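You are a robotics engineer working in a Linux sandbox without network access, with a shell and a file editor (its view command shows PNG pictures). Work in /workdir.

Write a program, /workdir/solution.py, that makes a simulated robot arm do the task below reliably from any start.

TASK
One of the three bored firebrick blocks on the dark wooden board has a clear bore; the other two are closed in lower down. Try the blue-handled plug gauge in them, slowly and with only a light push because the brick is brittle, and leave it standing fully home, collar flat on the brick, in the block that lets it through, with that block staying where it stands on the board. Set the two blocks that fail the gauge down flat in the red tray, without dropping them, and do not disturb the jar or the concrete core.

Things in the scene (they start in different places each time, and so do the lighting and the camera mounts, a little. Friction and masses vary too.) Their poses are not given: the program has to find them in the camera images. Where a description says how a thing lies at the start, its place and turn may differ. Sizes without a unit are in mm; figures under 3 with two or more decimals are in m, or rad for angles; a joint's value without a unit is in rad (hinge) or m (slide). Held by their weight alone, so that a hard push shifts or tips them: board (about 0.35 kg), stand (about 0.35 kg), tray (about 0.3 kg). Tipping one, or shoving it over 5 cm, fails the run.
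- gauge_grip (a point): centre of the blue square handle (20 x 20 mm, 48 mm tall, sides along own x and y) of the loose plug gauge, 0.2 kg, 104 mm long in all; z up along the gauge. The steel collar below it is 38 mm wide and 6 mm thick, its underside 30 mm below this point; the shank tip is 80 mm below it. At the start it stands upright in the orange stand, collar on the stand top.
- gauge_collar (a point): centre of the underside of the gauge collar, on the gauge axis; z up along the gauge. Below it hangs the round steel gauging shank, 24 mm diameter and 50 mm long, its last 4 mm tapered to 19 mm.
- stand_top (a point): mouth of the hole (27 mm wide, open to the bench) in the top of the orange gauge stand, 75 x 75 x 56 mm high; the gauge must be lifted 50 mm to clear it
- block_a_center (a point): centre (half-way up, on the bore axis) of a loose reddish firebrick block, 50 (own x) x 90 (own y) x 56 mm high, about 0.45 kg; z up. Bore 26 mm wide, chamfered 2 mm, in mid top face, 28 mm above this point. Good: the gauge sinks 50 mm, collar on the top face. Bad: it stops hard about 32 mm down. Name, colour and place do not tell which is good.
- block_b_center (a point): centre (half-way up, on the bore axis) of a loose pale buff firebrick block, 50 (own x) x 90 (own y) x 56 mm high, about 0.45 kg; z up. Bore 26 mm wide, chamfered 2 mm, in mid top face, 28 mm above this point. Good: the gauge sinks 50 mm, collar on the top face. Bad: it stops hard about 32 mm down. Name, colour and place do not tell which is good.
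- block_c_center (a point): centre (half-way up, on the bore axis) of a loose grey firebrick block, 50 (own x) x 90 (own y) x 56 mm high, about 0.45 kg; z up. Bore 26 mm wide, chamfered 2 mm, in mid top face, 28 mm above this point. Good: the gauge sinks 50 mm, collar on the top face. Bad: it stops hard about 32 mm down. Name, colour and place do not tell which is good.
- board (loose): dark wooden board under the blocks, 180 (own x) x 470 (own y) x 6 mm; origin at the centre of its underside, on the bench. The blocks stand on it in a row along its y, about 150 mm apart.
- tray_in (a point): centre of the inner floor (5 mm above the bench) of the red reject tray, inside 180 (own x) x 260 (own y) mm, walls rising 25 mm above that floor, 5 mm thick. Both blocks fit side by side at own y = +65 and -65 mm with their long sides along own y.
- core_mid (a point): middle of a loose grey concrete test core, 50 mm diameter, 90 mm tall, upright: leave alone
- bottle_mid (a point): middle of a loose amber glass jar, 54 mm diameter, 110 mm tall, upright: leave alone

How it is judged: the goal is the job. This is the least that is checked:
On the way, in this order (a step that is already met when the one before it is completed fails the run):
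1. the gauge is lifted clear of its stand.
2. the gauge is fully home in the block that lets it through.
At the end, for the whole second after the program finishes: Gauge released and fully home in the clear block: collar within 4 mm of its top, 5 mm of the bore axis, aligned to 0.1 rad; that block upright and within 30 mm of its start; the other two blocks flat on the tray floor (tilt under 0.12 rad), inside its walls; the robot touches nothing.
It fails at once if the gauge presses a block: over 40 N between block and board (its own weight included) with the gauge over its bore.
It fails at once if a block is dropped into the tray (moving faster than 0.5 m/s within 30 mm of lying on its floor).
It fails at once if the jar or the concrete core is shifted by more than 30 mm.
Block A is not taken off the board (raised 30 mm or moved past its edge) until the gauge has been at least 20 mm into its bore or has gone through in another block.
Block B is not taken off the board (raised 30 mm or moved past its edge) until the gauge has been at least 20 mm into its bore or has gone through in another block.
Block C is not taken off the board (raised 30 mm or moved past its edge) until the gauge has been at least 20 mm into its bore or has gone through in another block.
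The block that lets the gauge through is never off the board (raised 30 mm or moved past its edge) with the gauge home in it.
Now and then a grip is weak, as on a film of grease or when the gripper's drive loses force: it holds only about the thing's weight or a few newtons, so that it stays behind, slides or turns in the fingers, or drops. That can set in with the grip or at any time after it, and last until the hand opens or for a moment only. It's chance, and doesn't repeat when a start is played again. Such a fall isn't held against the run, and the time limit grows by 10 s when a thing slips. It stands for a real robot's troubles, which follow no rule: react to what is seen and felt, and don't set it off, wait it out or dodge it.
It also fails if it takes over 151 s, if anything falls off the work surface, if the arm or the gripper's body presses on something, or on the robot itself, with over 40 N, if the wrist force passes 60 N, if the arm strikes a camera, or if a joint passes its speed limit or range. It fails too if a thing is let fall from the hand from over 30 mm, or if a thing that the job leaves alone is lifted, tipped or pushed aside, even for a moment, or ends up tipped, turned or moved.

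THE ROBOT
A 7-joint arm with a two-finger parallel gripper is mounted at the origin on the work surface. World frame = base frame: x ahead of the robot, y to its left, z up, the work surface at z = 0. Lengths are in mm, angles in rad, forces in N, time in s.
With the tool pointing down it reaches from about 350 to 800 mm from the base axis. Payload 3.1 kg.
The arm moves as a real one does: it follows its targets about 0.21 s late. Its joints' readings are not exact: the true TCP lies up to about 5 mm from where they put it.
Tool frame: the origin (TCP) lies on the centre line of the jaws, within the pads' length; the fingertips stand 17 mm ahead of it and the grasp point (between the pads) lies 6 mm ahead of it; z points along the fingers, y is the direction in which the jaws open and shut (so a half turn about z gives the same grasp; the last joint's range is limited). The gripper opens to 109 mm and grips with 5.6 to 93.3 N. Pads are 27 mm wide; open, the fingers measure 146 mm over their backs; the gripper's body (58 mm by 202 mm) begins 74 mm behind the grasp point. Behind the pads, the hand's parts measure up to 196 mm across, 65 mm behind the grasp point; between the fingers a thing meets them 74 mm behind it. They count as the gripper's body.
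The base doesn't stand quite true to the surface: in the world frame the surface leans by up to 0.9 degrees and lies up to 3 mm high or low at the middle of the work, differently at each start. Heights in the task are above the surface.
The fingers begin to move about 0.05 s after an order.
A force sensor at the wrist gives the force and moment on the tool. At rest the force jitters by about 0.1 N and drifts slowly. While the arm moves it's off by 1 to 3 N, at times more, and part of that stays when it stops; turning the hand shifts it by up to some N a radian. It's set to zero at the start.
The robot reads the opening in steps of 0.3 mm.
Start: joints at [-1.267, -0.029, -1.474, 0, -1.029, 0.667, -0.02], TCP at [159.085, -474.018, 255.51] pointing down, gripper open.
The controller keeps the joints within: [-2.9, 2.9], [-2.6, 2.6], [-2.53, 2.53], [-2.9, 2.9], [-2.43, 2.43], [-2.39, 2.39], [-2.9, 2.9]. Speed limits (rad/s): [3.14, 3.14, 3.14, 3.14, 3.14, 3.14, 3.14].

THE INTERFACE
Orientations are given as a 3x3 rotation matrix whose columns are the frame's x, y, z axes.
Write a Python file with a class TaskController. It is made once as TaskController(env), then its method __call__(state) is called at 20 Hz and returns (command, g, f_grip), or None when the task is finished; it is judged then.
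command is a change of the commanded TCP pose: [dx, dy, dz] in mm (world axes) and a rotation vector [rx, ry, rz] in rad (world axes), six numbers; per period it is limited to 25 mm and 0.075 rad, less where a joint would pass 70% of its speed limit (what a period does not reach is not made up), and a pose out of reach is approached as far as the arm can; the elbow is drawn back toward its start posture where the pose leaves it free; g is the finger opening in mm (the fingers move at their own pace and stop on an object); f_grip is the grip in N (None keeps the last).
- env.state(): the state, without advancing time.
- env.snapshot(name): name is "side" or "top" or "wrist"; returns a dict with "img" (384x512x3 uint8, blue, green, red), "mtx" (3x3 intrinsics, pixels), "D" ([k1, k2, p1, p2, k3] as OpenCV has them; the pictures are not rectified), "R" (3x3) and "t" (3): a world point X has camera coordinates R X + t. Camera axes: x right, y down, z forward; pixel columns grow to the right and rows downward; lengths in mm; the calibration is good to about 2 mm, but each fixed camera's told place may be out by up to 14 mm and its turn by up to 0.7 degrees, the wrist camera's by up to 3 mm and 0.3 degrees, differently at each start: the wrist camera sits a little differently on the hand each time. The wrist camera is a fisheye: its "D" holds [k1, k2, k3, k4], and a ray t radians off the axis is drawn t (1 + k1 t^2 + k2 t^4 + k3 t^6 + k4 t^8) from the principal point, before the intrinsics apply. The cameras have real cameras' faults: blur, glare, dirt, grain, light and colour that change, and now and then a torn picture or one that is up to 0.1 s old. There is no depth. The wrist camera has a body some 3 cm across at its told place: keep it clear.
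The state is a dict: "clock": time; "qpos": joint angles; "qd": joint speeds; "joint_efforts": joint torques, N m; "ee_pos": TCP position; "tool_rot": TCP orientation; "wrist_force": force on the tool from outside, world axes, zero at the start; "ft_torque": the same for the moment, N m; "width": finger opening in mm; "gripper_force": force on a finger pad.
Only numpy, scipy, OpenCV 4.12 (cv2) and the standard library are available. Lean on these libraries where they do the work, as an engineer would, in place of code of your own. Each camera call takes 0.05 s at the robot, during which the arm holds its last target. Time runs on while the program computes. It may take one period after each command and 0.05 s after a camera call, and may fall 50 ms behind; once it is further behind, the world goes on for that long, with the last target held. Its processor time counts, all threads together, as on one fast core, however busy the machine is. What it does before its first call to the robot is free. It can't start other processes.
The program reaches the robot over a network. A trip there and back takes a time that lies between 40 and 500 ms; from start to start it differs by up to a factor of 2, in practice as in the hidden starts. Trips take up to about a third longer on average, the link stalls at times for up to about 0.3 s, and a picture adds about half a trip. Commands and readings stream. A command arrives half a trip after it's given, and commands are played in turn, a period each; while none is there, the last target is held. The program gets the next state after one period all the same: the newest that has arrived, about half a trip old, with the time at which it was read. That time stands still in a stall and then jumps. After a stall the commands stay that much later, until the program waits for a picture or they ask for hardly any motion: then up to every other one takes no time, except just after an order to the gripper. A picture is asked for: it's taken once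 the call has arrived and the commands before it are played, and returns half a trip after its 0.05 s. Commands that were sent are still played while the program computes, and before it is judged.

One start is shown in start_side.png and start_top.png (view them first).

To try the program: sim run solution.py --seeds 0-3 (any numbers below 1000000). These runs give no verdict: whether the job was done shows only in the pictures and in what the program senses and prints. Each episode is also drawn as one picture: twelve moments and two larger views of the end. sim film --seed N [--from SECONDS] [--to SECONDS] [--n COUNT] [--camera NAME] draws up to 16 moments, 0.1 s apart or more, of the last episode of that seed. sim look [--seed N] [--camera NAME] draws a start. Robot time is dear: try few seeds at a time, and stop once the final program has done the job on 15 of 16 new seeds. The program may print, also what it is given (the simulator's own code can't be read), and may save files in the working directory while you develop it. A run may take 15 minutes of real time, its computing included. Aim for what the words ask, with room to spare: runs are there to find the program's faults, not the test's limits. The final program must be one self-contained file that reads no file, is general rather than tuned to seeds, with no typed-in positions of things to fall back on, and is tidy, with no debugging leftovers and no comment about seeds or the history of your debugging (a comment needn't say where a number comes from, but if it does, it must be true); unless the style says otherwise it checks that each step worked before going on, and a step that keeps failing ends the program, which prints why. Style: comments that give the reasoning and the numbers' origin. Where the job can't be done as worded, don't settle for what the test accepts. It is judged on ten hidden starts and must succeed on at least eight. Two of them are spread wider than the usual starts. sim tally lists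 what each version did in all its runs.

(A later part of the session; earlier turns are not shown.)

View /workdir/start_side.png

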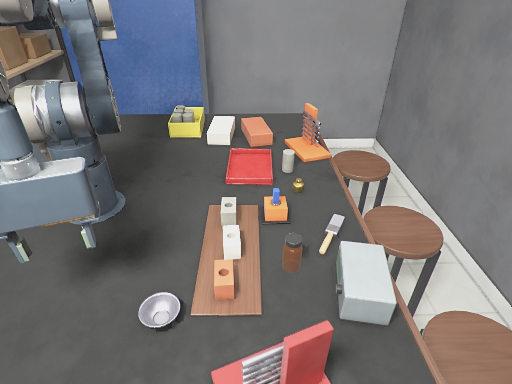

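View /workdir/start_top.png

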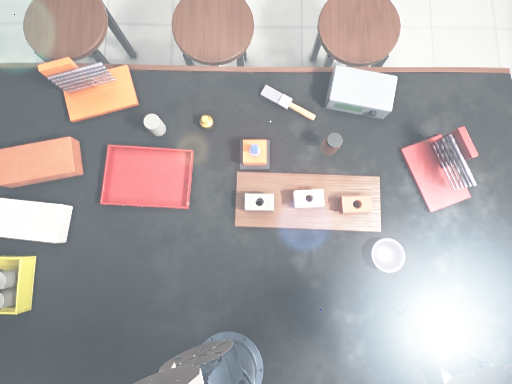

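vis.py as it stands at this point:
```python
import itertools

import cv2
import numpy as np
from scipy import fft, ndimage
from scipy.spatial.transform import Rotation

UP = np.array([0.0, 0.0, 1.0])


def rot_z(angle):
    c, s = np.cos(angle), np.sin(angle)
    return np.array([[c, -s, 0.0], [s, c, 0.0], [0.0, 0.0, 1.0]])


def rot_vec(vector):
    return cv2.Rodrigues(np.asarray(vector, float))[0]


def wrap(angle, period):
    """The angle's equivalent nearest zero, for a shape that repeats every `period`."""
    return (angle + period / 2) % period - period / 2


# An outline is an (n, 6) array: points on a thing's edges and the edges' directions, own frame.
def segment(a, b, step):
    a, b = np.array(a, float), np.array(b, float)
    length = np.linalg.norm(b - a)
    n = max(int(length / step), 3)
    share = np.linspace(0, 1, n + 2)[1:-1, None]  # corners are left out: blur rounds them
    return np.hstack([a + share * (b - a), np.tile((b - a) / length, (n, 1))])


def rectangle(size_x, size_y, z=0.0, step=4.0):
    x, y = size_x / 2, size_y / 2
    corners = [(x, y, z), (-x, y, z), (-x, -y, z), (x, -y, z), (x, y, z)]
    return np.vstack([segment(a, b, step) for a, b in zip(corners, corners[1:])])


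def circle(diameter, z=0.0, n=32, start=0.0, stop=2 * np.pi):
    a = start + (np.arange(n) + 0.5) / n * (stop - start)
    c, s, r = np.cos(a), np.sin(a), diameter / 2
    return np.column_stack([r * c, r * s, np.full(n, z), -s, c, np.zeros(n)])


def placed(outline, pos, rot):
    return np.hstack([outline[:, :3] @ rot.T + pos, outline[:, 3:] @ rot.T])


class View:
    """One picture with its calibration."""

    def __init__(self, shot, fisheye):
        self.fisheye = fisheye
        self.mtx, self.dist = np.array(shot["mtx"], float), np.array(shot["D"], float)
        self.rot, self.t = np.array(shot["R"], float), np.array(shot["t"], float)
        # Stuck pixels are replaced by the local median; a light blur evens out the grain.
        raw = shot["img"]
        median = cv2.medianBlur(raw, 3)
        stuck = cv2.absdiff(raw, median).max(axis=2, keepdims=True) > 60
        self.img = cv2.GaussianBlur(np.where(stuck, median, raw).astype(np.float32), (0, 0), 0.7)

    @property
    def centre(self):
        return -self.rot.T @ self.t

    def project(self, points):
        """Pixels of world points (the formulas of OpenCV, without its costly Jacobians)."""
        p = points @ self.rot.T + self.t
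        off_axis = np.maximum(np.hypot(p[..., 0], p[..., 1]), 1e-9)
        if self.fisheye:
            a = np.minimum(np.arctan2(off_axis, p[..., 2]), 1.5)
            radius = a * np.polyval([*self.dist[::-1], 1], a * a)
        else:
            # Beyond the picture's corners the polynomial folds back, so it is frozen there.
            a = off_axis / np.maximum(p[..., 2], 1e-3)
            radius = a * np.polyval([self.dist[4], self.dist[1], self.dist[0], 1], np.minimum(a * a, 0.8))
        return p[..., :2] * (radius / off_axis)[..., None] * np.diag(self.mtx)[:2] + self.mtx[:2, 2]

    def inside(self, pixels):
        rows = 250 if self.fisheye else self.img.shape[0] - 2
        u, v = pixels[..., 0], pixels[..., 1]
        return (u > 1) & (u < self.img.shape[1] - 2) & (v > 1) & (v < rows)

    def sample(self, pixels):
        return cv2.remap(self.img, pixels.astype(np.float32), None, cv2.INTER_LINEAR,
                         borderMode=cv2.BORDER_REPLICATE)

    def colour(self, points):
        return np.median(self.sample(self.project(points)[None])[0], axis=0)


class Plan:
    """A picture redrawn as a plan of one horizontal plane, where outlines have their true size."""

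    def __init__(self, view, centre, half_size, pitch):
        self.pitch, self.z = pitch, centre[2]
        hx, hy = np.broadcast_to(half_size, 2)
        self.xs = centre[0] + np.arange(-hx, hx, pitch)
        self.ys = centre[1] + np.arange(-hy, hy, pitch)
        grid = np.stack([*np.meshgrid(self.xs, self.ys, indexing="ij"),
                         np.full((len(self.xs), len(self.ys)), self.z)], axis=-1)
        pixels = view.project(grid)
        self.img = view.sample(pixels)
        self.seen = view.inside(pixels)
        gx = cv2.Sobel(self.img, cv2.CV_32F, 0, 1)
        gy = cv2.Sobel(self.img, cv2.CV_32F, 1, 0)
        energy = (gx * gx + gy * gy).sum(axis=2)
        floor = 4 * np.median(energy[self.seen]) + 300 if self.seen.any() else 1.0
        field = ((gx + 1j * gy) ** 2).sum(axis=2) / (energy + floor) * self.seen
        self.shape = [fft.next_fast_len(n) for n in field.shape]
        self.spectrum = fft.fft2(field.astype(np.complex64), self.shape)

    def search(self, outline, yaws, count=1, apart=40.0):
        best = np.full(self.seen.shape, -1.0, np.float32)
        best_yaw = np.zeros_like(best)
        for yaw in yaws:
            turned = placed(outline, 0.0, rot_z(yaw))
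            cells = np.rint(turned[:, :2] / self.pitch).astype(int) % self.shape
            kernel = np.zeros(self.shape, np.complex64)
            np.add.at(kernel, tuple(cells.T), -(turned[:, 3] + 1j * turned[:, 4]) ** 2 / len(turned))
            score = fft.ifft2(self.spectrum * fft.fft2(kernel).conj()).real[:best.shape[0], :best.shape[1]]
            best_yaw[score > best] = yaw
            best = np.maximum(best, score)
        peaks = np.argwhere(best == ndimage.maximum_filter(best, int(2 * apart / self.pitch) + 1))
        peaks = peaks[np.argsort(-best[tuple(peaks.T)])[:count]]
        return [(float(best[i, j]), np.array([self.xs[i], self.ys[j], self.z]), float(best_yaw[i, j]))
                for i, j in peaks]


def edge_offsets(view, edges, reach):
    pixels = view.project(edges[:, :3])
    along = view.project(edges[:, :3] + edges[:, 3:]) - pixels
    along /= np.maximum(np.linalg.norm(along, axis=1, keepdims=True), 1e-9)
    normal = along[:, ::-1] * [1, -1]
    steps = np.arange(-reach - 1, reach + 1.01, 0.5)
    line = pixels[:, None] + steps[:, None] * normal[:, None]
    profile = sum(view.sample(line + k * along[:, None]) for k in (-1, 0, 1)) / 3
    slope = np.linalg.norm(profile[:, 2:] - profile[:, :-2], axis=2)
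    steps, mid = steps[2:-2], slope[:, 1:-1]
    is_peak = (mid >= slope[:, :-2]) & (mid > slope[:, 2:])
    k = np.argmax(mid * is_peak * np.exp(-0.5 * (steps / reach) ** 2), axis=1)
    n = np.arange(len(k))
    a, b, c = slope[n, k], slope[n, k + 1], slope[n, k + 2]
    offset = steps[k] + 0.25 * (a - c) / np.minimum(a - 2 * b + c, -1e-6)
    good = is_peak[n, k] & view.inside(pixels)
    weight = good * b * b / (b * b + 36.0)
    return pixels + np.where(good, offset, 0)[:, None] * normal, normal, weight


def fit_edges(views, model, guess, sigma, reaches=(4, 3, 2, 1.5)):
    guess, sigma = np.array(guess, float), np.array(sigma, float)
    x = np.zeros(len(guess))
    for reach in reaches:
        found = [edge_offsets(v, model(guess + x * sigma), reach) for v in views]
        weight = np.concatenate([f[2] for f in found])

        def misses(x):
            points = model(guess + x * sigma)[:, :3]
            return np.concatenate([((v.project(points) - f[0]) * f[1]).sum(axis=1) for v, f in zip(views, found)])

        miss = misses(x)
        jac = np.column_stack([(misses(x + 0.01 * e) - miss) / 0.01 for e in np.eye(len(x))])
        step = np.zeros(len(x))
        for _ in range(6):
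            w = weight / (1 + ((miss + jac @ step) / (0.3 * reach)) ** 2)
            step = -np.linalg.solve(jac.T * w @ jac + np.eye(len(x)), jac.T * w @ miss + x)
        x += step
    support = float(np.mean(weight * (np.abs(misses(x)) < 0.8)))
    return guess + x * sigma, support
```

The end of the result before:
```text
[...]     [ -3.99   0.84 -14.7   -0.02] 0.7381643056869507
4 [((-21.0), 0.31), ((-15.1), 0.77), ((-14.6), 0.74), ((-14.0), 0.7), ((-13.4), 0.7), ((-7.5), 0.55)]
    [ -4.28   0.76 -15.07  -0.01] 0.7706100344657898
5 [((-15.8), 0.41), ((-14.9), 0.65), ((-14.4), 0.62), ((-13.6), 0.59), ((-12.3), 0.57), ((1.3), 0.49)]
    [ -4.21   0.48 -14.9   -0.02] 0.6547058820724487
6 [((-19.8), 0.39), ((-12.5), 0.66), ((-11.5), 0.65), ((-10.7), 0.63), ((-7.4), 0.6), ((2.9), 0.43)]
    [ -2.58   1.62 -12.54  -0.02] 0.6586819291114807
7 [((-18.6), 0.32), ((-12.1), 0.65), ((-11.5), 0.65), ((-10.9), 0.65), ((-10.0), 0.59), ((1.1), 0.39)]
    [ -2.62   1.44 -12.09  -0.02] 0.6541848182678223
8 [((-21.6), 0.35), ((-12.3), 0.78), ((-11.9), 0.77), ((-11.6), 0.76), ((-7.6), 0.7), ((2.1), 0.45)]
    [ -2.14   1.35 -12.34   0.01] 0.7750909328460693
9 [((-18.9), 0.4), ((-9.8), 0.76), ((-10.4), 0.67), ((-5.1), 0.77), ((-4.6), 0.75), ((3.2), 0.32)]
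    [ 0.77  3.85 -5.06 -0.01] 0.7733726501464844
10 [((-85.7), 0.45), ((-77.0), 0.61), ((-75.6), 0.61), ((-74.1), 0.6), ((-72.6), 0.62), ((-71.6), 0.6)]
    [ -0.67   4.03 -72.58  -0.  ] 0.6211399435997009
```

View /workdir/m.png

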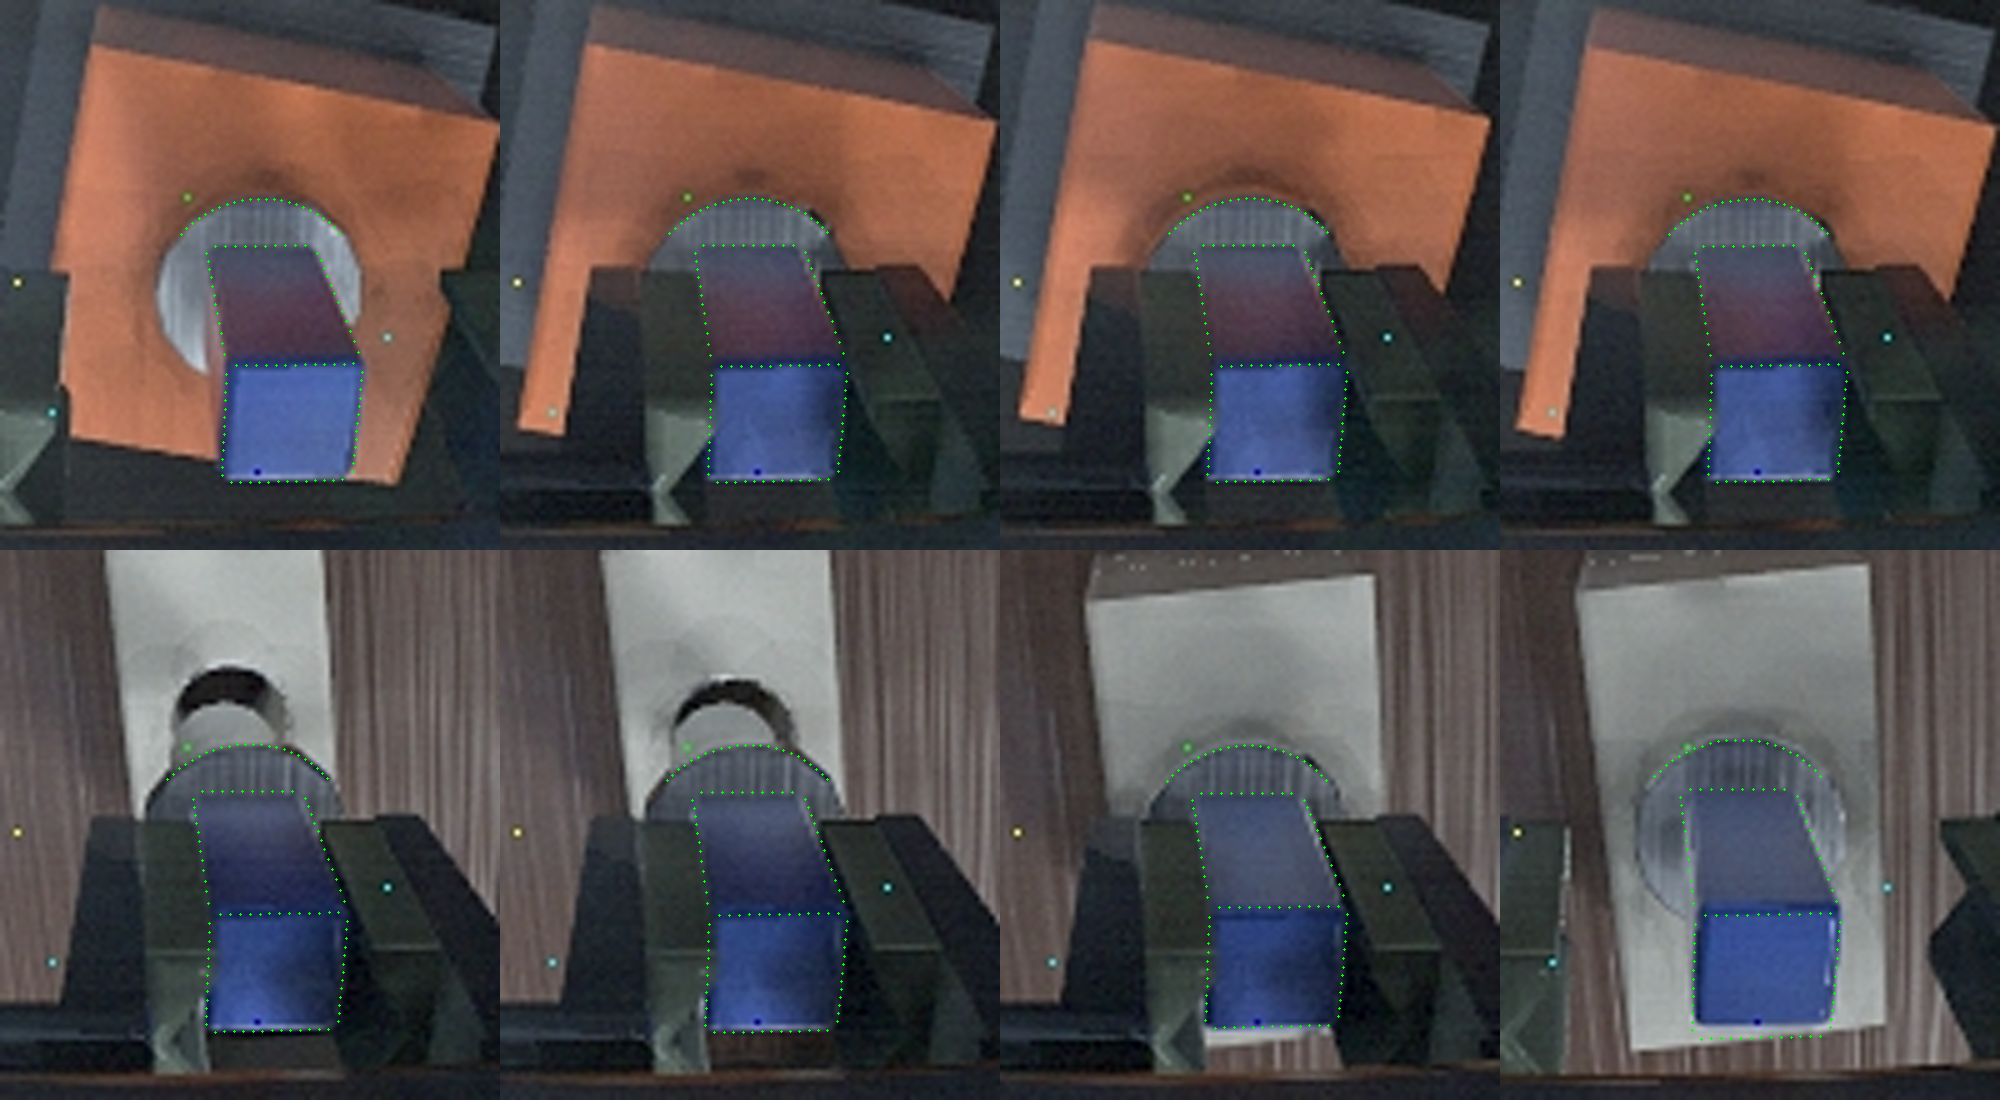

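```bash
cd /workdir; cat > solution.py <<'E'
"""Gauge three bored firebrick blocks, leave the gauge in the clear one, reject the other two.

Seeing: things are found by matching their known outlines to edge directions in the wrist
camera's pictures, then measured by fitting those outlines to the edges. Edges outlast the
changes of light and colour that defeat colour thresholds.

Feeling: news of a contact is up to a second old, and the arm is stiff, so wherever a contact is
expected the command is kept only a little ahead of the last measured height. That bounds the
push whatever the delay is.

The job is written as generators that yield one command per period. Units: mm, rad, N, s.
"""
import copy
import itertools

import cv2
import numpy as np
from scipy import fft, ndimage

PERIOD = 0.05
UP = np.array([0.0, 0.0, 1.0])

# Sizes from the task. Heights on the gauge are counted from the collar's underside.
BLOCK_HEIGHT, BLOCK_WIDTH, BOARD_TOP, STAND_TOP = 56.0, 50.0, 6.0, 56.0
SHANK, HANDLE_TOP, HANDLE_WIDTH, BLOCKED_DEPTH = 50.0, 54.0, 20.0, 32.0
TRAY_RIM, TRAY_WALL, TRAY_HALF_INSIDE = 30.0, 25.0, np.array([130.0, 90.0])
START_TCP = (159.085, -474.018, 255.51)

# The hand frame is the tool frame turned over: z up, y along the jaws' travel, x to the camera.
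TOOL_TO_HAND = np.diag([-1.0, 1.0, -1.0])

# TCP height over the collar: the pads lie wholly on the handle, and the fingertips stay 19 mm
# above the collar, so the handle has room to slide if it is pushed too hard.
GAUGE_HOLD = 42.0
# A 10 N grip was measured to carry at least 19 N along the handle. At 8 N it holds the 2 N gauge
# several times over, and should slide well before the brick's limit of 40 N.
GAUGE_GRIP = 8.0
# TCP depth under a block's top: the pads are above its centre of mass, so it hangs upright, and
# the hand's wide parts stay above the 110 mm jar.
BLOCK_HOLD = 11.0
BLOCK_GRIP = 20.0
# Measured stiffness of the arm is about 7 N/mm, so this lead pushes with at most about 11 N.
CREEP_LEAD = 1.6
# Contact threshold: above the sensor's error in slow motion (1 N measured) plus bore friction.
CONTACT = 3.5
# A thing seen to have moved this far in the fingers has slipped; the measurement's scatter is ~1 mm.
SLIP = 3.5
TRIES = 4


class GiveUp(Exception):
    """A step keeps failing."""


class Dropped(Exception):
    """The fingers have closed on nothing: what they held is gone."""


# ---------------------------------------------------------------- geometry

def rot_z(angle):
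    c, s = np.cos(angle), np.sin(angle)
    return np.array([[c, -s, 0.0], [s, c, 0.0], [0.0, 0.0, 1.0]])


def rot_y(angle):
    c, s = np.cos(angle), np.sin(angle)
    return np.array([[c, 0.0, s], [0.0, 1.0, 0.0], [-s, 0.0, c]])


def wrap(angle, period=2 * np.pi):
    """The angle's equivalent nearest zero, for a shape that repeats every `period`."""
    return (angle + period / 2) % period - period / 2


def bearing(pos):
    return np.arctan2(pos[1], pos[0])


def at_height(pos, z):
    return np.array([pos[0], pos[1], z])


def apart(a, b):
    """Horizontal distance."""
    return np.hypot(a[0] - b[0], a[1] - b[1])


def hand_yaw(yaw, period, pos, near):
    """Of the equivalent grasps, the one nearest yaw `near` that the last joint reaches at `pos`.

    With the hand pointing down that joint stands at bearing - yaw; its limit is 2.9.
    """
    options = near + wrap(yaw - near, period) + period * np.arange(-2, 3)
    return min(options, key=lambda a: abs(a - near) + 100 * max(abs(bearing(pos) - a) - 2.6, 0))


# An outline is an (n, 6) array: points on a thing's edges, and the edges' directions there.
def segment(a, b, step):
    a, b = np.array(a, float), np.array(b, float)
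    length = np.linalg.norm(b - a)
    n = max(int(length / step), 3)
    share = np.linspace(0, 1, n + 2)[1:-1, None]  # corners are left out: blur rounds them
    return np.hstack([a + share * (b - a), np.tile((b - a) / length, (n, 1))])


def rectangle(size_x, size_y, z=0.0, step=3.0):
    x, y = size_x / 2, size_y / 2
    corners = [(x, y, z), (-x, y, z), (-x, -y, z), (x, -y, z), (x, y, z)]
    return np.vstack([segment(a, b, step) for a, b in zip(corners, corners[1:])])


def arc(diameter, z=0.0, n=48, half_angle=np.pi):
    """Part of a circle about the z axis, centred on the +x direction."""
    a = ((np.arange(n) + 0.5) / n * 2 - 1) * half_angle
    c, s, r = np.cos(a), np.sin(a), diameter / 2
    return np.column_stack([r * c, r * s, np.full(n, z), -s, c, np.zeros(n)])


def placed(outline, pos, rot):
    return np.hstack([outline[:, :3] @ rot.T + pos, outline[:, 3:] @ rot.T])


# Outlines of top faces, long side along x so that a thing's yaw is also the yaw to grasp it with.
BLOCK_FACE = rectangle(90, BLOCK_WIDTH)
# The bore tells a block from clutter, but its chamfer makes a vague edge: it is not measured on.
BLOCK_WITH_BORE = np.vstack([BLOCK_FACE, arc(27)])
STAND_FACE = rectangle(75, 75)
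TRAY_EDGE = rectangle(270, 190, step=6)
HANDLE_END = rectangle(19, 19, step=1.5)  # 1 mm under size: the pictures show rounded edges
# What the wrist camera sees of a gauge between the fingers: handle end, front face, collar front.
GAUGE_HELD = np.vstack([
    placed(HANDLE_END, HANDLE_TOP * UP, np.eye(3)), arc(38, 6, 24, 0.9),
    segment((10, -10, 6), (10, 10, 6), 2),
    segment((10, 10, 6), (10, 10, HANDLE_TOP), 4), segment((10, -10, 6), (10, -10, HANDLE_TOP), 4)])


class Thing:
    """A thing with a flat top: its outline, the centre of that top and its yaw."""

    def __init__(self, outline, pos, yaw):
        self.outline, self.pos, self.yaw = outline, np.array(pos, float), yaw

    def edges(self):
        return placed(self.outline, self.pos, rot_z(self.yaw))

    def local(self, points):
        return (points - self.pos) @ rot_z(self.yaw)


# ---------------------------------------------------------------- vision

class View:
    """One picture with its calibration."""

    def __init__(self, shot, fisheye):
        self.fisheye = fisheye
        self.mtx, self.dist = np.array(shot["mtx"], float), np.array(shot["D"], float)
        self.rot, self.t = np.array(shot["R"], float), np.array(shot["t"], float)
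        # Stuck pixels are replaced by the local median; a light blur evens out the grain.
        raw = shot["img"]
        median = cv2.medianBlur(raw, 3)
        stuck = cv2.absdiff(raw, median).max(axis=2, keepdims=True) > 60
        self.img = cv2.GaussianBlur(np.where(stuck, median, raw).astype(np.float32), (0, 0), 0.7)

    @property
    def centre(self):
        return -self.rot.T @ self.t

    def project(self, points):
        """Pixels of points: OpenCV's formulas, without the cost of its Jacobians on large grids."""
        p = points @ self.rot.T + self.t
        off_axis = np.maximum(np.hypot(p[..., 0], p[..., 1]), 1e-9)
        if self.fisheye:
            a = np.minimum(np.arctan2(off_axis, p[..., 2]), 1.5)
            radius = a * np.polyval([*self.dist[::-1], 1], a * a)
        else:
            # Beyond the picture's corners the polynomial folds back, so it is frozen there.
            a = off_axis / np.maximum(p[..., 2], 1e-3)
            radius = a * np.polyval([*self.dist[[4, 1, 0]], 1], np.minimum(a * a, 0.8))
        return p[..., :2] * (radius / off_axis)[..., None] * np.diag(self.mtx)[:2] + self.mtx[:2, 2]

    def inside(self, pixels):
        height, width = self.img.shape[:2]
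        rows = 250 if self.fisheye else height - 2  # the hand's body fills the wrist view below this
        u, v = pixels[..., 0], pixels[..., 1]
        return (u > 1) & (u < width - 2) & (v > 1) & (v < rows)

    def sample(self, pixels):
        return cv2.remap(self.img, pixels.astype(np.float32), None, cv2.INTER_LINEAR,
                         borderMode=cv2.BORDER_REPLICATE)

    def colour(self, points):
        """Median blue, green and red at the points."""
        return np.median(self.sample(self.project(points)[None])[0], axis=0)


class Plan:
    """A picture redrawn as a plan of one horizontal plane, where outlines have their true size."""

    def __init__(self, view, centre, half_size, pitch):
        half_x, half_y = np.broadcast_to(half_size, 2)
        x, y = np.meshgrid(np.arange(-half_x, half_x, pitch), np.arange(-half_y, half_y, pitch),
                           indexing="ij")
        self.pitch, self.grid = pitch, centre + np.stack([x, y, 0 * x], axis=-1)
        pixels = view.project(self.grid)
        img, seen = view.sample(pixels), view.inside(pixels)
        gx, gy = cv2.Sobel(img, cv2.CV_32F, 0, 1), cv2.Sobel(img, cv2.CV_32F, 1, 0)
        # Squaring the complex gradient drops its sign; dividing by its energy drops its contrast.
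        # The floor, scaled to the picture's own grain, keeps noise from counting as edges.
        energy = (gx * gx + gy * gy).sum(axis=2)
        floor = 300 + (4 * np.median(energy[seen]) if seen.any() else 0)
        field = ((gx + 1j * gy) ** 2).sum(axis=2) / (energy + floor) * seen
        self.shape = [fft.next_fast_len(n) for n in field.shape]
        self.spectrum = fft.fft2(field.astype(np.complex64), self.shape)

    def search(self, outline, period, count=1):
        """The best places for an outline as (score, position, yaw); a perfect match scores 1."""
        rows, cols = self.grid.shape[:2]
        best, best_yaw = np.full((rows, cols), -1.0), np.zeros((rows, cols))
        radius = np.hypot(outline[:, 0], outline[:, 1]).max()
        # Yaws are spaced so that the outline's far points are never a whole cell off.
        for yaw in np.arange(0, period, 1.8 * self.pitch / radius):
            turned = placed(outline, 0.0, rot_z(yaw))
            cells = np.rint(turned[:, :2] / self.pitch).astype(int) % self.shape
            kernel = np.zeros(self.shape, np.complex64)
            np.add.at(kernel, tuple(cells.T), -(turned[:, 3] + 1j * turned[:, 4]) ** 2 / len(turned))
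            score = fft.ifft2(self.spectrum * fft.fft2(kernel).conj()).real[:rows, :cols]
            best_yaw[score > best] = yaw
            best = np.maximum(best, score)
        peaks = np.argwhere(best == ndimage.maximum_filter(best, int(1.5 * radius / self.pitch)))
        peaks = peaks[np.argsort(-best[tuple(peaks.T)])[:count]]
        return [(best[i, j], self.grid[i, j], best_yaw[i, j]) for i, j in peaks]


def find_edges(view, edges, reach):
    """For each outline point, the strongest edge within `reach` pixels across it.

    Returns the edge pixels, the normals there, and weights that fade out for faint edges.
    """
    pixels = view.project(edges[:, :3])
    along = view.project(edges[:, :3] + edges[:, 3:]) - pixels
    along /= np.maximum(np.linalg.norm(along, axis=1, keepdims=True), 1e-9)
    normal = along[:, ::-1] * [1, -1]
    steps = np.arange(-reach - 1, reach + 1.01, 0.5)
    line = pixels[:, None] + steps[:, None] * normal[:, None]
    profile = sum(view.sample(line + k * along[:, None]) for k in (-1, 0, 1)) / 3
    slope = np.linalg.norm(profile[:, 2:] - profile[:, :-2], axis=2)
    steps, mid = steps[2:-2], slope[:, 1:-1]
    is_peak = (mid >= slope[:, :-2]) & (mid > slope[:, 2:])
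    k = np.argmax(mid * is_peak * np.exp(-0.5 * (steps / reach) ** 2), axis=1)
    n = np.arange(len(k))
    a, b, c = slope[n, k], slope[n, k + 1], slope[n, k + 2]
    offset = steps[k] + 0.25 * (a - c) / np.minimum(a - 2 * b + c, -1e-6)  # parabola's vertex
    good = is_peak[n, k] & view.inside(pixels)
    return pixels + np.where(good, offset, 0)[:, None] * normal, normal, good * b * b / (b * b + 36)


def fit_edges(view, model, guess, sigma, reaches=(4, 3, 2, 1.5)):
    """Fit the parameters of `model` (parameters -> outline) to a picture's edges.

    `sigma` says how far each parameter may plausibly be from `guess`. Each round finds the edges
    anew and takes one robust Gauss-Newton step. Returns the parameters and their support: the
    share of the outline that lies on a clear edge.
    """
    guess, sigma = np.array(guess, float), np.array(sigma, float)
    x, unit = np.zeros(len(guess)), np.eye(len(guess))

    def misses(x):
        return ((view.project(model(guess + x * sigma)[:, :3]) - found) * normal).sum(axis=1)

    for reach in reaches:
        found, normal, weight = find_edges(view, model(guess + x * sigma), reach)
        miss = misses(x)
        jac = np.column_stack([(misses(x + 0.01 * e) - miss) / 0.01 for e in unit])
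        step = np.zeros(len(x))
        for _ in range(6):
            weighted = jac.T * (weight / (1 + ((miss + jac @ step) / (0.3 * reach)) ** 2))
            step = -np.linalg.solve(weighted @ jac + unit, weighted @ miss + x)
        x += step
    return guess + x * sigma, float(np.mean(weight * (np.abs(misses(x)) < 0.8)))


def refine(view, thing, sigma=(8, 8, 5, 0.1), visible=slice(None), least=0.6):
    """Update a thing's pose from a picture, if enough of its outline is seen there."""
    outline = thing.outline[visible]
    pose, support = fit_edges(view, lambda q: placed(outline, q[:3], rot_z(q[3])),
                              [*thing.pos, thing.yaw], sigma)
    if support >= least:
        thing.pos, thing.yaw = pose[:3], pose[3]
    return support >= least


def relocate(view, thing):
    """Measure a block or the stand anew, allowing for it to be some 30 mm from where it was."""
    pattern = BLOCK_WITH_BORE if thing.outline is BLOCK_FACE else thing.outline
    _, pos, yaw = Plan(view, thing.pos, 80, 1.5).search(pattern, np.pi)[0]
    found = Thing(thing.outline, pos, yaw)
    if not refine(view, found):
        return False
    thing.pos, thing.yaw = found.pos, found.yaw
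    return True


def workspace_plan(view, z, pitch):
    """A plan that covers the arm's reach ahead of the base, with room for the things' outlines."""
    return Plan(view, np.array([550.0, 0.0, z]), (330, 640), pitch)


def find_blocks(view):
    """The three best block outlines that form a row with about 150 mm between neighbours."""
    plan = workspace_plan(view, BOARD_TOP + BLOCK_HEIGHT, 2.5)
    matches = [m for m in plan.search(BLOCK_WITH_BORE, np.pi, 8) if m[0] > 0.55]
    rows = [row for row in itertools.combinations(sorted(matches, key=lambda m: m[1][1]), 3)
            if all(100 < apart(a[1], b[1]) < 210 for a, b in zip(row, row[1:]))
            and 230 < apart(row[0][1], row[2][1]) < 380]
    if not rows:
        return None
    return [Thing(BLOCK_FACE, pos, yaw) for _, pos, yaw in max(rows, key=lambda r: sum(m[0] for m in r))]


def find_reddish(view, outline, z, period, pitch):
    """The best match of an outline whose inside is more red than blue: the stand or the tray."""
    for score, pos, yaw in workspace_plan(view, z, pitch).search(outline, period, 4):
        blue, _, red = view.colour(pos + 0.8 * outline[:, :3] @ rot_z(yaw).T)
        if score > 0.55 and red > blue + 10:
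            return Thing(outline, pos, yaw)
    return None


def find_standing_gauge(view, seat, rises):
    """The gauge standing in the hole of `seat`, its collar one of `rises` above it, or None.

    The picture must be oblique: the gauge's height then shows as a sideways shift from the hole.
    """
    collar = placed(arc(38, 6, 40, 1.5), 0.0, rot_z(bearing(view.centre - seat.pos)))

    def model(q):
        return np.vstack([placed(HANDLE_END, q[:3] + HANDLE_TOP * UP, rot_z(q[3])),
                          placed(collar, q[:3], np.eye(3))])

    fits = []
    for rise in rises:
        end = seat.pos + (rise + HANDLE_TOP) * UP
        for _, pos, yaw in Plan(view, end, 26, 0.7).search(HANDLE_END, np.pi / 2, 2):
            blue, _, red = view.colour(pos + 0.6 * HANDLE_END[:, :3] @ rot_z(yaw).T)
            if apart(pos, end) < 4.5 and blue > red:
                fits.append(fit_edges(view, model, [*(pos - HANDLE_TOP * UP), yaw],
                                      (1.5, 1.5, 0.02, 0.05), (2, 2, 1.5)))
    pose, support = max(fits, key=lambda f: f[1], default=(None, 0))
    return Thing(HANDLE_END, pose[:3], pose[3]) if support > 0.45 else None


def measure_slide(view, outline, origin, slides, sigma):
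    """How far a held thing has slid up (+) or down the fingers from `origin`; None if unseen."""
    fits = [fit_edges(view, lambda q: placed(outline, q[:3], rot_y(q[3])),
                      [*(origin + slide * UP), 0.0], sigma, (2, 2, 1.5)) for slide in slides]
    # Most grips hold, so a slide has to be better supported than no slide.
    pose, support = max(fits, key=lambda f: f[1] + 0.06 * (abs(f[0][2] - origin[2]) < SLIP))
    return pose[2] - origin[2] if support > 0.35 else None


# ---------------------------------------------------------------- the arm

class Arm:
    """Motion, gripper and wrist camera. The commanded pose is (x, y, z, yaw, lean), where lean
    is a turn about the jaws' axis. Yaw is not wrapped, so the last joint never winds up."""

    def __init__(self, env):
        self.env = env
        self.state = env.state()
        hand = np.array(self.state["tool_rot"]) @ TOOL_TO_HAND
        self.pose = np.array([*START_TCP, bearing(hand[:, 0]), 0.0])
        self.opening, self.grip = 109.0, GAUGE_GRIP
        self.held_width = None  # width of what is held, while a drop is watched for
        self.mounts = []  # the camera's told pose on the hand, one estimate per picture
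        self.camera_error = np.zeros(3)  # true minus told place of the camera, hand frame

    @property
    def pos(self):
        return self.pose[:3].copy()

    @property
    def yaw(self):
        return self.pose[3]

    @property
    def rot(self):
        return rot_z(self.pose[3]) @ rot_y(self.pose[4])

    @property
    def force(self):
        return np.array(self.state["wrist_force"])

    def step(self, change=np.zeros(5)):
        before = self.rot
        self.pose = self.pose + change
        turn = cv2.Rodrigues(self.rot @ before.T)[0].ravel() if change[3:].any() else np.zeros(3)
        self.state = yield np.r_[change[:3], turn], self.opening, self.grip
        if self.held_width and self.state["width"] < self.held_width - 8:
            self.held_width = None
            raise Dropped

    def hold(self, seconds):
        for _ in range(round(seconds / PERIOD)):
            yield from self.step()

    def move(self, pos, yaw=None, lean=0.0, speed=350.0):
        """Straight move with a sine-shaped speed that peaks at no more than `speed`."""
        change = np.array([*pos, self.yaw if yaw is None else yaw, lean]) - self.pose
        length, turn = np.linalg.norm(change[:3]), np.linalg.norm(change[3:])
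        # The turn stays under the 1.5 rad/s that a command may ask for, and the acceleration
        # under 1 m/s^2, which adds only a tenth of its weight to the load on a grip.
        duration = max(np.pi / 2 * max(length / speed, turn / 1.35), np.pi * np.sqrt(length / 2000))
        share = (1 - np.cos(np.linspace(0, np.pi, int(duration / PERIOD) + 2))) / 2
        for part in np.diff(share):
            yield from self.step(part * change)

    def rise(self, z, speed=200.0):
        yield from self.move(at_height(self.pos, z), lean=self.pose[4], speed=speed)

    def set_fingers(self, opening, grip):
        """Order an opening and allow for the travel (the fingers were measured at 200 mm/s)."""
        self.held_width = None
        self.opening, self.grip = opening, grip
        yield from self.hold(0.35)

    def look(self):
        """A wrist picture with the arm at rest, since a picture may be 0.1 s older than its pose.

        It is taken only after all commands have been played, so it also brings `state` up to date.
        """
        yield from self.hold(0.35)
        view = View(self.env.snapshot("wrist"), fisheye=True)
        self.state = self.env.state()
        pos, rot = np.array(self.state["ee_pos"]), np.array(self.state["tool_rot"]) @ TOOL_TO_HAND
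        self.mounts.append(np.column_stack([view.rot @ rot, view.t + view.rot @ pos]))
        view.t = view.t - view.rot @ rot @ self.camera_error
        return view

    def in_hand(self, view):
        """The same picture, calibrated in the hand frame."""
        mount = np.median(self.mounts, axis=0)
        view = copy.copy(view)
        view.rot, view.t = mount[:, :3], mount[:, 3] - mount[:, :3] @ self.camera_error
        return view

    def feel_down(self, end, zones, speed):
        """Go down to TCP height `end` or to a contact. Call it with the arm at rest.

        `zones` lists (top, bottom, lead): TCP heights between which a contact is expected, and
        how far the command may lead the measured height there. Returns the contact's force and
        the TCP height, or None for the force if nothing was met.
        """
        rest, pressing, clock = self.force, 0, self.state["clock"]
        for _ in range(round(25 / PERIOD)):
            force, z = self.force - rest, self.state["ee_pos"][2]
            if self.state["clock"] > clock:
                pressing = pressing + 1 if force[2] > CONTACT else 0
                clock = self.state["clock"]
            if pressing >= 2 or force[2] > 2 * CONTACT:
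                yield from self.step(np.array([0, 0, max(z - self.pose[2] - 0.3, 0), 0, 0]))
                return force, z
            if z < end + 0.5:
                break
            floor = max([end, z - 10] + [min(top, z - lead) for top, bottom, lead in zones if z > bottom])
            # Give way to side forces, slowly enough to stay stable with a second of delay.
            side = np.sign(force[:2]) * np.clip(np.abs(force[:2]) - 1.0, 0, 5) * 0.15 * PERIOD
            yield from self.step(np.array([*side, np.clip(floor - self.pose[2], -speed * PERIOD, 0), 0, 0]))
        return None, self.state["ee_pos"][2]


# ---------------------------------------------------------------- the job

class TaskController:
    def __init__(self, env):
        self.env, self.arm = env, Arm(env)
        self.blocks = self.stand = self.tray = None
        self.grasp = None  # the collar's centre in the hand frame, as it was gripped
        self.job = self.run()
        next(self.job)

    def __call__(self, state):
        try:
            return self.job.send(state)
        except StopIteration:
            return None

    def report(self, text):
        print(f"{self.arm.state['clock']:6.1f} s  {text}")

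    def run(self):
        self.arm.state = yield
        try:
            yield from self.survey()
            yield from self.calibrate()
            good = yield from self.gauge_blocks()
            yield from self.reject_blocks(good)
            self.report("done: the gauge is home and both rejects are in the tray")
        except GiveUp as reason:
            self.report(f"giving up: {reason}")

    def look_until(self, measure, what):
        """Take pictures until `measure` makes something of one; single ones may be torn or dazzled."""
        for _ in range(3):
            result = measure((yield from self.arm.look()))
            if result:
                return result
        raise GiveUp(f"cannot see {what}")

    # ------------------------------------------------------------ finding things

    def survey(self):
        """Find everything roughly, from high over the middle of the arm's reach.

        The wrist camera is nearer and better calibrated than the fixed ones, so the top camera
        only fills in what glare hides from it.
        """
        for pos in ((500, -50, 350), (440, 120, 350), (580, -150, 350)):
            yield from self.arm.move(pos, 0.0, speed=450)
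            if self.find_all((yield from self.arm.look())):
                return
        if not self.find_all(View(self.env.snapshot("top"), fisheye=False)):
            found = {"blocks": self.blocks, "stand": self.stand, "tray": self.tray}
            raise GiveUp("cannot find the " + ", ".join(name for name in found if not found[name]))

    def find_all(self, view):
        self.blocks = self.blocks or find_blocks(view)
        self.stand = self.stand or find_reddish(view, STAND_FACE, STAND_TOP, np.pi / 2, 2.5)
        if not self.tray:
            self.tray = find_reddish(view, TRAY_EDGE, TRAY_RIM, np.pi, 4.0)
            if self.tray:
                refine(view, self.tray, least=0.5)
        return self.blocks and self.stand and self.tray

    def calibrate(self):
        """Find the error in the camera's told place by viewing the stand from two hand yaws.

        The error turns with the hand and the stand does not. The second yaw is the one that the
        gauge is then gripped with.
        """
        arm, stand = self.arm, self.stand
        over = stand.pos + (HANDLE_TOP + 40) * UP
        arm.opening = 50.0
        yield from arm.move(over, bearing(over) + 0.3)
        gauge = yield from self.look_until(
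            lambda v: relocate(v, stand) and self.gauge_in_stand(v), "the gauge in its stand")
        first_pos, first_rot = stand.pos.copy(), arm.rot
        yield from arm.move(over, hand_yaw(gauge.yaw, np.pi / 2, over, bearing(over) - np.pi / 2))
        view = yield from self.look_until(lambda v: relocate(v, stand) and v, "the stand")
        error = np.linalg.solve((first_rot - arm.rot)[:2, :2], (stand.pos - first_pos)[:2])
        # 3 mm and 0.3 degrees of told error, at 250 mm, cannot make more than this.
        if np.linalg.norm(error) < 7:
            arm.camera_error = np.r_[error, 0.0]
            view.t = view.t - view.rot @ arm.rot @ arm.camera_error
            stand.pos = stand.pos + arm.rot @ arm.camera_error
        self.report(f"camera error {error.round(1)}")
        self.gauge = self.gauge_in_stand(view) or (
            yield from self.look_until(self.gauge_in_stand, "the gauge in its stand"))

    def gauge_in_stand(self, view):
        return find_standing_gauge(view, self.stand, [0.0])

    def see_standing_gauge(self, seat):
        """Let go if need be, and look from above for the gauge standing in `seat`; None if it isn't."""
        arm = self.arm
        rises = [0.0] if seat is self.stand else [0.0, SHANK - BLOCKED_DEPTH]
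        yield from arm.set_fingers(50.0, GAUGE_GRIP)
        clear = seat.pos[2] + rises[-1] + HANDLE_TOP + 30
        yield from arm.rise(max(clear, arm.pos[2]))
        yield from arm.move(at_height(seat.pos, clear), hand_yaw(arm.yaw, 2 * np.pi, seat.pos, arm.yaw))
        for _ in range(2):
            view = yield from arm.look()
            gauge = relocate(view, seat) and find_standing_gauge(view, seat, rises)
            if gauge:
                return gauge
        return None

    # ------------------------------------------------------------ gauging

    def gauge_blocks(self):
        """Try the blocks until the gauge stands home in one, and return that one."""
        # The nearer end of the row first. Should all three stop the gauge, one has jammed it, so
        # they are gone through again.
        order = sorted(self.blocks, key=lambda b: b.pos[1],
                       reverse=bool(self.stand.pos[1] > self.blocks[1].pos[1]))
        to_try, seat, gauge = order * 2, self.stand, self.gauge
        for _ in range(len(to_try) + TRIES):
            try:
                if gauge and not (yield from self.take_gauge(gauge)):
                    self.report("the gauge is not in the fingers")
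                elif not (yield from self.lift_gauge(seat)):
                    self.report("the gauge slid while it was lifted")
                else:
                    seat = to_try[0]
                    if (yield from self.try_block(seat)):
                        self.report("this block stops the gauge")
                        to_try, gauge = to_try[1:], None
                        if not to_try:
                            raise GiveUp("no block lets the gauge through")
                        continue
            except Dropped:
                self.report("the gauge has left the fingers")
            # The gauge is home, or the grip is in doubt: let go and see how it stands by itself.
            gauge = yield from self.see_standing_gauge(seat)
            if not gauge:
                raise GiveUp("the gauge has fallen")
            if seat is not self.stand:
                if gauge.pos[2] - seat.pos[2] < 4:
                    self.report("the gauge stands home")
                    return seat
                if seat is to_try[0] and len(to_try) > 1:
                    self.report("this block stops the gauge")
                    to_try = to_try[1:]
        raise GiveUp("the gauge cannot be got home")

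    def take_gauge(self, gauge):
        """Grip the standing gauge from above and note where it sits in the hand."""
        arm = self.arm
        yaw = hand_yaw(gauge.yaw, np.pi / 2, gauge.pos, bearing(gauge.pos) - np.pi / 2)
        yield from arm.move(at_height(gauge.pos, arm.pos[2]), yaw)
        yield from arm.move(gauge.pos + GAUGE_HOLD * UP, speed=120)
        yield from arm.hold(0.2)
        yield from arm.set_fingers(0.0, GAUGE_GRIP)
        view = arm.in_hand((yield from arm.look()))
        if abs(arm.state["width"] - HANDLE_WIDTH) > 4:
            return False
        # One picture hardly tells height from distance ahead, but the height is known here: the
        # gauge is still seated. The jaws have centred it, give or take the camera's error.
        height = gauge.pos[2] - arm.state["ee_pos"][2]
        self.grasp, support = fit_edges(view, lambda q: placed(GAUGE_HELD, q, np.eye(3)),
                                        (0, 0, height), (1, 1, 0.02), (3, 2, 1.5))
        if support < 0.35:
            self.grasp = np.array([0, 0, height])
        arm.held_width = HANDLE_WIDTH
        self.report(f"gauge gripped {self.grasp.round(1)} {support:.2f} {arm.force.round(1)}")
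        return True

    def gauge_slide(self, view):
        """How far the gauge has slid up the fingers since it was gripped; 0 if that can't be seen."""
        slide = measure_slide(self.arm.in_hand(view), GAUGE_HELD, self.grasp,
                              np.arange(-27, 22, 3), (0.03, 0.5, 2, 0.001))
        self.report(f"   slide {slide} {self.arm.force.round(1)}")
        return slide if slide and abs(slide) > SLIP else 0.0

    def tcp_for_tip(self, tip, slide=0.0):
        """The TCP position that puts the held gauge's tip at `tip`."""
        return tip - self.arm.rot @ (self.grasp + (slide - SHANK) * UP)

    def lift_gauge(self, seat):
        """Draw the gauge out of its hole. If it slides on the way, put it back and return False."""
        arm = self.arm
        seated = arm.pos[2]
        # The tip is carried 28 mm over the blocks: as far as the handle can slide and still be held.
        yield from arm.rise(self.tcp_for_tip(at_height(seat.pos, self.blocks[1].pos[2] + 28))[2], 110)
        slide = self.gauge_slide((yield from arm.look()))
        if slide:
            yield from self.insert(seat, slide)
        return not slide

    def try_block(self, block):
        """Carry the gauge to a block and push it in. True if it is firmly held and was stopped
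        part way; otherwise it is ready to be let go."""
        arm = self.arm
        # Standing 60 mm back puts the camera nearly over the block, with the gauge out of the way.
        back = self.tcp_for_tip(block.pos) - 60 * arm.rot[:, 0]
        yield from arm.move(at_height(back, arm.pos[2]))
        view = yield from self.look_until(lambda v: relocate(v, block) and v, "the block")
        slide = self.gauge_slide(view)
        depth, slide = yield from self.insert(block, slide)
        return not slide and depth < (BLOCKED_DEPTH + SHANK) / 2

    def insert(self, seat, slide):
        """Feel the gauge into a hole until it stops. Returns its depth and its slide in the fingers."""
        arm, nudge = self.arm, np.zeros(3)
        for _ in range(TRIES):
            yield from arm.move(self.tcp_for_tip(seat.pos + 5 * UP, slide), speed=150)
            # A last look with the tip at the mouth leaves no travel for the arm's errors to grow
            # in. Only the side of the seat toward the camera is clear of the gauge and fingers.
            view = yield from arm.look()
            visible = (seat.edges()[:, :3] - seat.pos) @ arm.rot[:, 0] > 2
            before = seat.pos.copy()
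            refine(view, seat, (1.5, 1.5, 0.05, 0.01), visible)
            slide = self.gauge_slide(view)
            mouth = self.tcp_for_tip(seat.pos, slide) + nudge
            yield from arm.move(at_height(mouth, arm.pos[2]))
            # Contacts are expected at the mouth, at the obstruction and at the collar. The mouth's
            # chamfer yields, so more lead is allowed there.
            z = mouth[2]
            zones = [(z + 1, z - 4, 2.5),
                     (z - BLOCKED_DEPTH + 2, z - BLOCKED_DEPTH - 3, CREEP_LEAD),
                     (z - SHANK + 1, -np.inf, CREEP_LEAD)]
            force, stopped = yield from arm.feel_down(z - SHANK - 4, zones, 14)
            view = yield from arm.look()
            depth = z - stopped + slide
            slide = self.gauge_slide(view)
            depth -= slide
            self.report(f"the gauge went {depth:.1f} mm in {None if force is None else force.round(1)} fix {(seat.pos-before).round(1)} gave {(arm.pos-mouth).round(1)}")
            if depth > BLOCKED_DEPTH - 7:
                return depth, slide
            # Caught on the rim or jammed: the side force points toward the middle of the hole.
            if force is not None and np.hypot(*force[:2]) > 1:
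                nudge[:2] += force[:2] / np.hypot(*force[:2])
            yield from arm.rise(self.tcp_for_tip(seat.pos + 5 * UP, slide)[2], 60)
        raise GiveUp("the gauge will not enter the hole")

    # ------------------------------------------------------------ rejecting

    def reject_blocks(self, good):
        """Move the other two to the tray, the nearer first and to its far half, so that neither
        has to pass the other."""
        rejects = sorted((b for b in self.blocks if b is not good), key=lambda b: apart(b.pos, self.tray.pos))
        for block, half in zip(rejects, (1, -1)):
            for _ in range(TRIES):
                yield from self.see_block(block)
                if self.lies_in_tray(block):
                    break
                try:
                    if (yield from self.take_block(block)):
                        yield from self.carry_block(block, good, half)
                except Dropped:
                    self.report("the block has left the fingers")
                    block.pos = at_height(self.arm.state["ee_pos"], block.pos[2])
            else:
                yield from self.see_block(block)
                if not self.lies_in_tray(block):
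                    raise GiveUp("a block cannot be got into the tray")
            self.report("a reject lies flat in the tray")

    def see_block(self, block):
        """Measure a block from above, searching around for it if it has moved."""
        arm = self.arm
        yield from arm.set_fingers(80.0, BLOCK_GRIP)
        # The fingertips pass 20 mm over the standing gauge.
        clear = BOARD_TOP + BLOCK_HEIGHT + HANDLE_TOP + 40
        yield from arm.rise(max(clear, arm.pos[2]))
        yaw = hand_yaw(block.yaw, np.pi, block.pos, bearing(block.pos) - np.pi / 2)
        yield from arm.move(at_height(block.pos, clear), yaw)
        others = [b for b in self.blocks if b is not block]

        def measure(view):
            matches = Plan(view, block.pos, 220, 2.0).search(BLOCK_WITH_BORE, np.pi, 4)
            for score, pos, yaw in sorted(matches, key=lambda m: apart(m[1], block.pos)):
                found = Thing(BLOCK_FACE, pos, yaw)
                if score > 0.6 and all(apart(pos, b.pos) > 35 for b in others) and refine(view, found):
                    block.pos, block.yaw = found.pos, found.yaw
                    return True
            return False

        yield from self.look_until(measure, "the block standing upright")
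        self.report(f"block at {block.pos.round(1)} {block.yaw:.2f}")

    def lies_in_tray(self, block):
        inside = np.abs(self.tray.local(block.edges()[:, :3])[:, :2]) < TRAY_HALF_INSIDE + 1
        # Resting on a wall would raise the middle of its top by 10 mm or more.
        return inside.all() and abs(block.pos[2] - self.tray.pos[2] + TRAY_WALL - BLOCK_HEIGHT) < 7

    def block_slide(self, view):
        """How far the held block has slid up the fingers; the pads hide the middle of its sides."""
        outline = BLOCK_WITH_BORE[(BLOCK_WITH_BORE[:, 0] > 14) | (np.hypot(*BLOCK_WITH_BORE[:, :2].T) < 15)]
        slide = measure_slide(self.arm.in_hand(view), outline, BLOCK_HOLD * UP,
                              np.arange(-30, 4, 3), (1, 1, 2, 0.03))
        self.report(f"   block slide {slide} {self.arm.force.round(1)}")
        return slide

    def take_block(self, block):
        """Grip a block across its width and lift it a little. False if it does not come along."""
        arm = self.arm
        yaw = hand_yaw(block.yaw, np.pi, block.pos, arm.yaw)
        yield from arm.move(at_height(block.pos, arm.pos[2]), yaw)
        yield from arm.move(block.pos - BLOCK_HOLD * UP, speed=180)
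        yield from arm.hold(0.2)
        yield from arm.set_fingers(0.0, BLOCK_GRIP)
        yield from arm.hold(0.3)
        # Only 12 mm at first: a block that stays behind then needs no setting down.
        yield from arm.rise(arm.pos[2] + 12, 60)
        slide = self.block_slide((yield from arm.look()))
        if abs(arm.state["width"] - BLOCK_WIDTH) < 4 and (slide is None or slide > -SLIP - 1):
            arm.held_width = BLOCK_WIDTH
            return True
        self.report("the block did not come along")
        yield from self.set_down(block.pos[2] - BLOCK_HOLD - min(slide or 0.0, 0.0))
        return False

    def tray_place(self, half):
        """Top centre of a block lying in the half of the tray far from (+1) or near (-1) the board.

        60 mm from the middle leaves 25 mm to the end wall and 30 mm between the blocks.
        """
        axis = rot_z(self.tray.yaw)[:, 0]
        axis *= np.sign(axis @ (self.tray.pos - self.stand.pos))
        return self.tray.pos + half * 60 * axis + (BLOCK_HEIGHT - TRAY_WALL) * UP

    def carry_block(self, block, good, half):
        """Carry the held block low, round the gauge rather than over it, and set it down.

        A block that slips then has a short fall, and not onto the finished work.
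        """
        arm = self.arm
        height = self.tray.pos[2] + 25 + BLOCK_HEIGHT - BLOCK_HOLD  # underside 25 mm over the rim
        yield from arm.rise(height, 150)
        place = self.tray_place(half)
        for via in detour(arm.pos, place, good):
            yield from arm.move(at_height(via, height), speed=300)
        yield from arm.move(at_height(place, height), hand_yaw(self.tray.yaw, np.pi, place, arm.yaw), speed=300)
        view = yield from arm.look()
        # From here the tray is seen nearer and with the camera's error known.
        visible = (self.tray.edges()[:, :3] - arm.pos) @ arm.rot[:, 0] > -20
        ok = refine(view, self.tray, (4, 4, 2, 0.02), visible, least=0.4)
        self.report(f"   tray {ok} {(self.tray_place(half)-place).round(1)}")
        block.pos, block.yaw = self.tray_place(half), self.tray.yaw
        slide = self.block_slide(view)
        # A block whose place in the fingers can't be seen may hang as low as they can hold it.
        landing = block.pos[2] - BLOCK_HOLD - (-25 if slide is None else slide)
        yield from arm.move(at_height(block.pos, landing + 6), speed=100)
        yield from arm.look()
        yield from self.set_down(landing)

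    def set_down(self, landing):
        """Lower the held block until its support takes its weight, about at TCP height `landing`."""
        force, z = yield from self.arm.feel_down(landing - 30, [(landing + 3, -np.inf, 2.2)], 14)
        self.arm.held_width = None
        self.report(f"   landed {z-landing:.1f} {force}")


def detour(start, goal, obstacle):
    """Waypoints that take a block past the block `obstacle` on the robot's side, if it is in the way.

    115 mm clears two blocks' half widths and turns, and a finger; the stand is on the other side.
    """
    along = at_height(goal - start, 0) / max(apart(goal, start), 1)
    if not 0 < along @ (obstacle.pos - start) < apart(goal, start):
        return []
    along = rot_z(obstacle.yaw)[:, 0] * np.sign(rot_z(obstacle.yaw)[:, 0] @ along)
    side = np.cross(UP, along)
    side *= -np.sign(side @ obstacle.pos)
    if side @ (start - obstacle.pos) > 115:
        return []
    return [obstacle.pos + 105 * side - 105 * along, obstacle.pos + 105 * side + 90 * along]
E
cat > dev_tail.py <<'E'


import pickle as _pk, time as _tm, traceback as _tb
_Base=TaskController
class _Env:
    def __init__(s,e): s.e=e; s.shots=[]
    def state(s): return s.e.state()
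    def snapshot(s,n):
        d=s.e.snapshot(n); s.shots.append((n,d,s.e.state())); return d
class TaskController(_Base):
    def __init__(s,env):
        s._e=_Env(env); s._log=[]; super().__init__(s._e)
    def __call__(s,st):
        try: r=super().__call__(st)
        except Exception: print(_tb.format_exc()); r=None
        s._log.append((st,s.arm.pose.copy()))
        if r is not None and 'HOOK' in globals(): r=HOOK(s,st,r)
        if r is None or st['clock']>149 and len(s._log)%40==0:
            if not hasattr(s,'_fn'): s._fn='d/run_%d.pkl'%int(_tm.time()*10); print(s._fn)
            _pk.dump((s._log,s._e.shots),open(s._fn,'wb'))
        return r
E
cat > dev.sh <<'E'
#!/bin/bash
cat solution.py dev_tail.py $2 > dev.py; sim run dev.py --seeds $1
E
chmod +x dev.sh; ./dev.sh 2
```

```text
seed 2: ran (71.91 s, 0.53 s of it while the program computed)
  peaks (forces smoothed over 0.04 s; joint_speed as a share of its limit): {'wrist_N': 14.03, 'joint_speed': 0.42}
  printed:
       8.5 s  camera error [0.7 0.4]
      10.8 s  gauge gripped [  0.3   0.3 -42.9] 0.54 [-1.4 -0.3  6.3]
      12.9 s     slide -3.067300631433234 [-0.2 -0.1 -2. ]
      14.9 s     slide -1.748002983109238 [-0.1 -0.1 -2.3]
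      16.5 s     slide -3.0243939632676557 [ 0.1 -0.2 -2.2]
      23.1 s     slide -2.542626317411319 [-1.9 -0.2  9.2]
      23.1 s  the gauge went 30.9 mm in [-0.7  0.   4.5] fix [-0.2  0.1 -0. ] gave [  0.    0.  -31.2]
      23.1 s  this block stops the gauge
      25.0 s     slide -3.017241890896017 [-0.   0.1 -2.1]
      26.6 s     slide -3.003492762844999 [-0.2 -0.2 -2.4]
      28.2 s     slide -2.837610279955989 [ 0.1 -0.1 -2.1]
      38.3 s     slide -2.038327444364171 [-2.4  0.5 11.2]
      38.3 s  the gauge went 48.5 mm in [-0.4 -0.1  4.2] fix [-0.2  0.1  0. ] gave [  0.    0.  -48.8]
      40.1 s  the gauge stands home
      42.4 s  block at [506.2  72.3  61.9] 1.58
      45.5 s     block slide -3.0923606049050427 [-0.4  0.1 -5.2]
      48.6 s     tray True [ 4.   0.8 -4.5]
      48.6 s     block slide -2.641065657069799 [ 0.2 -0.1 -5.1]
      51.3 s     landed 3.3 [-0.81629553  0.04241495  3.76515228]
      53.5 s  block at [445.2 393.7  64.6] 1.61
      53.5 s  a reject lies flat in the tray
      57.5 s  block at [ 498.  -225.7   60.4] 1.30
      60.8 s     block slide -0.9457281532292114 [-0.2 -0.1 -5.4]
      65.4 s     tray True [-1.  -0.6 -0.8]
      65.4 s     block slide -1.4621387075422039 [-0.6 -0.  -5.3]
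      68.2 s     landed 3.1 [-1.8708347  -0.42757501  9.78443803]
      70.3 s  block at [449.  273.8  64.5] 1.60
      70.3 s  a reject lies flat in the tray
      70.3 s  done: the gauge is home and both rejects are in the tray
    d/run_17992185062.pkl
seed 2 drawn, picture: /workdir/pics/film_4_2.png
1 run
```

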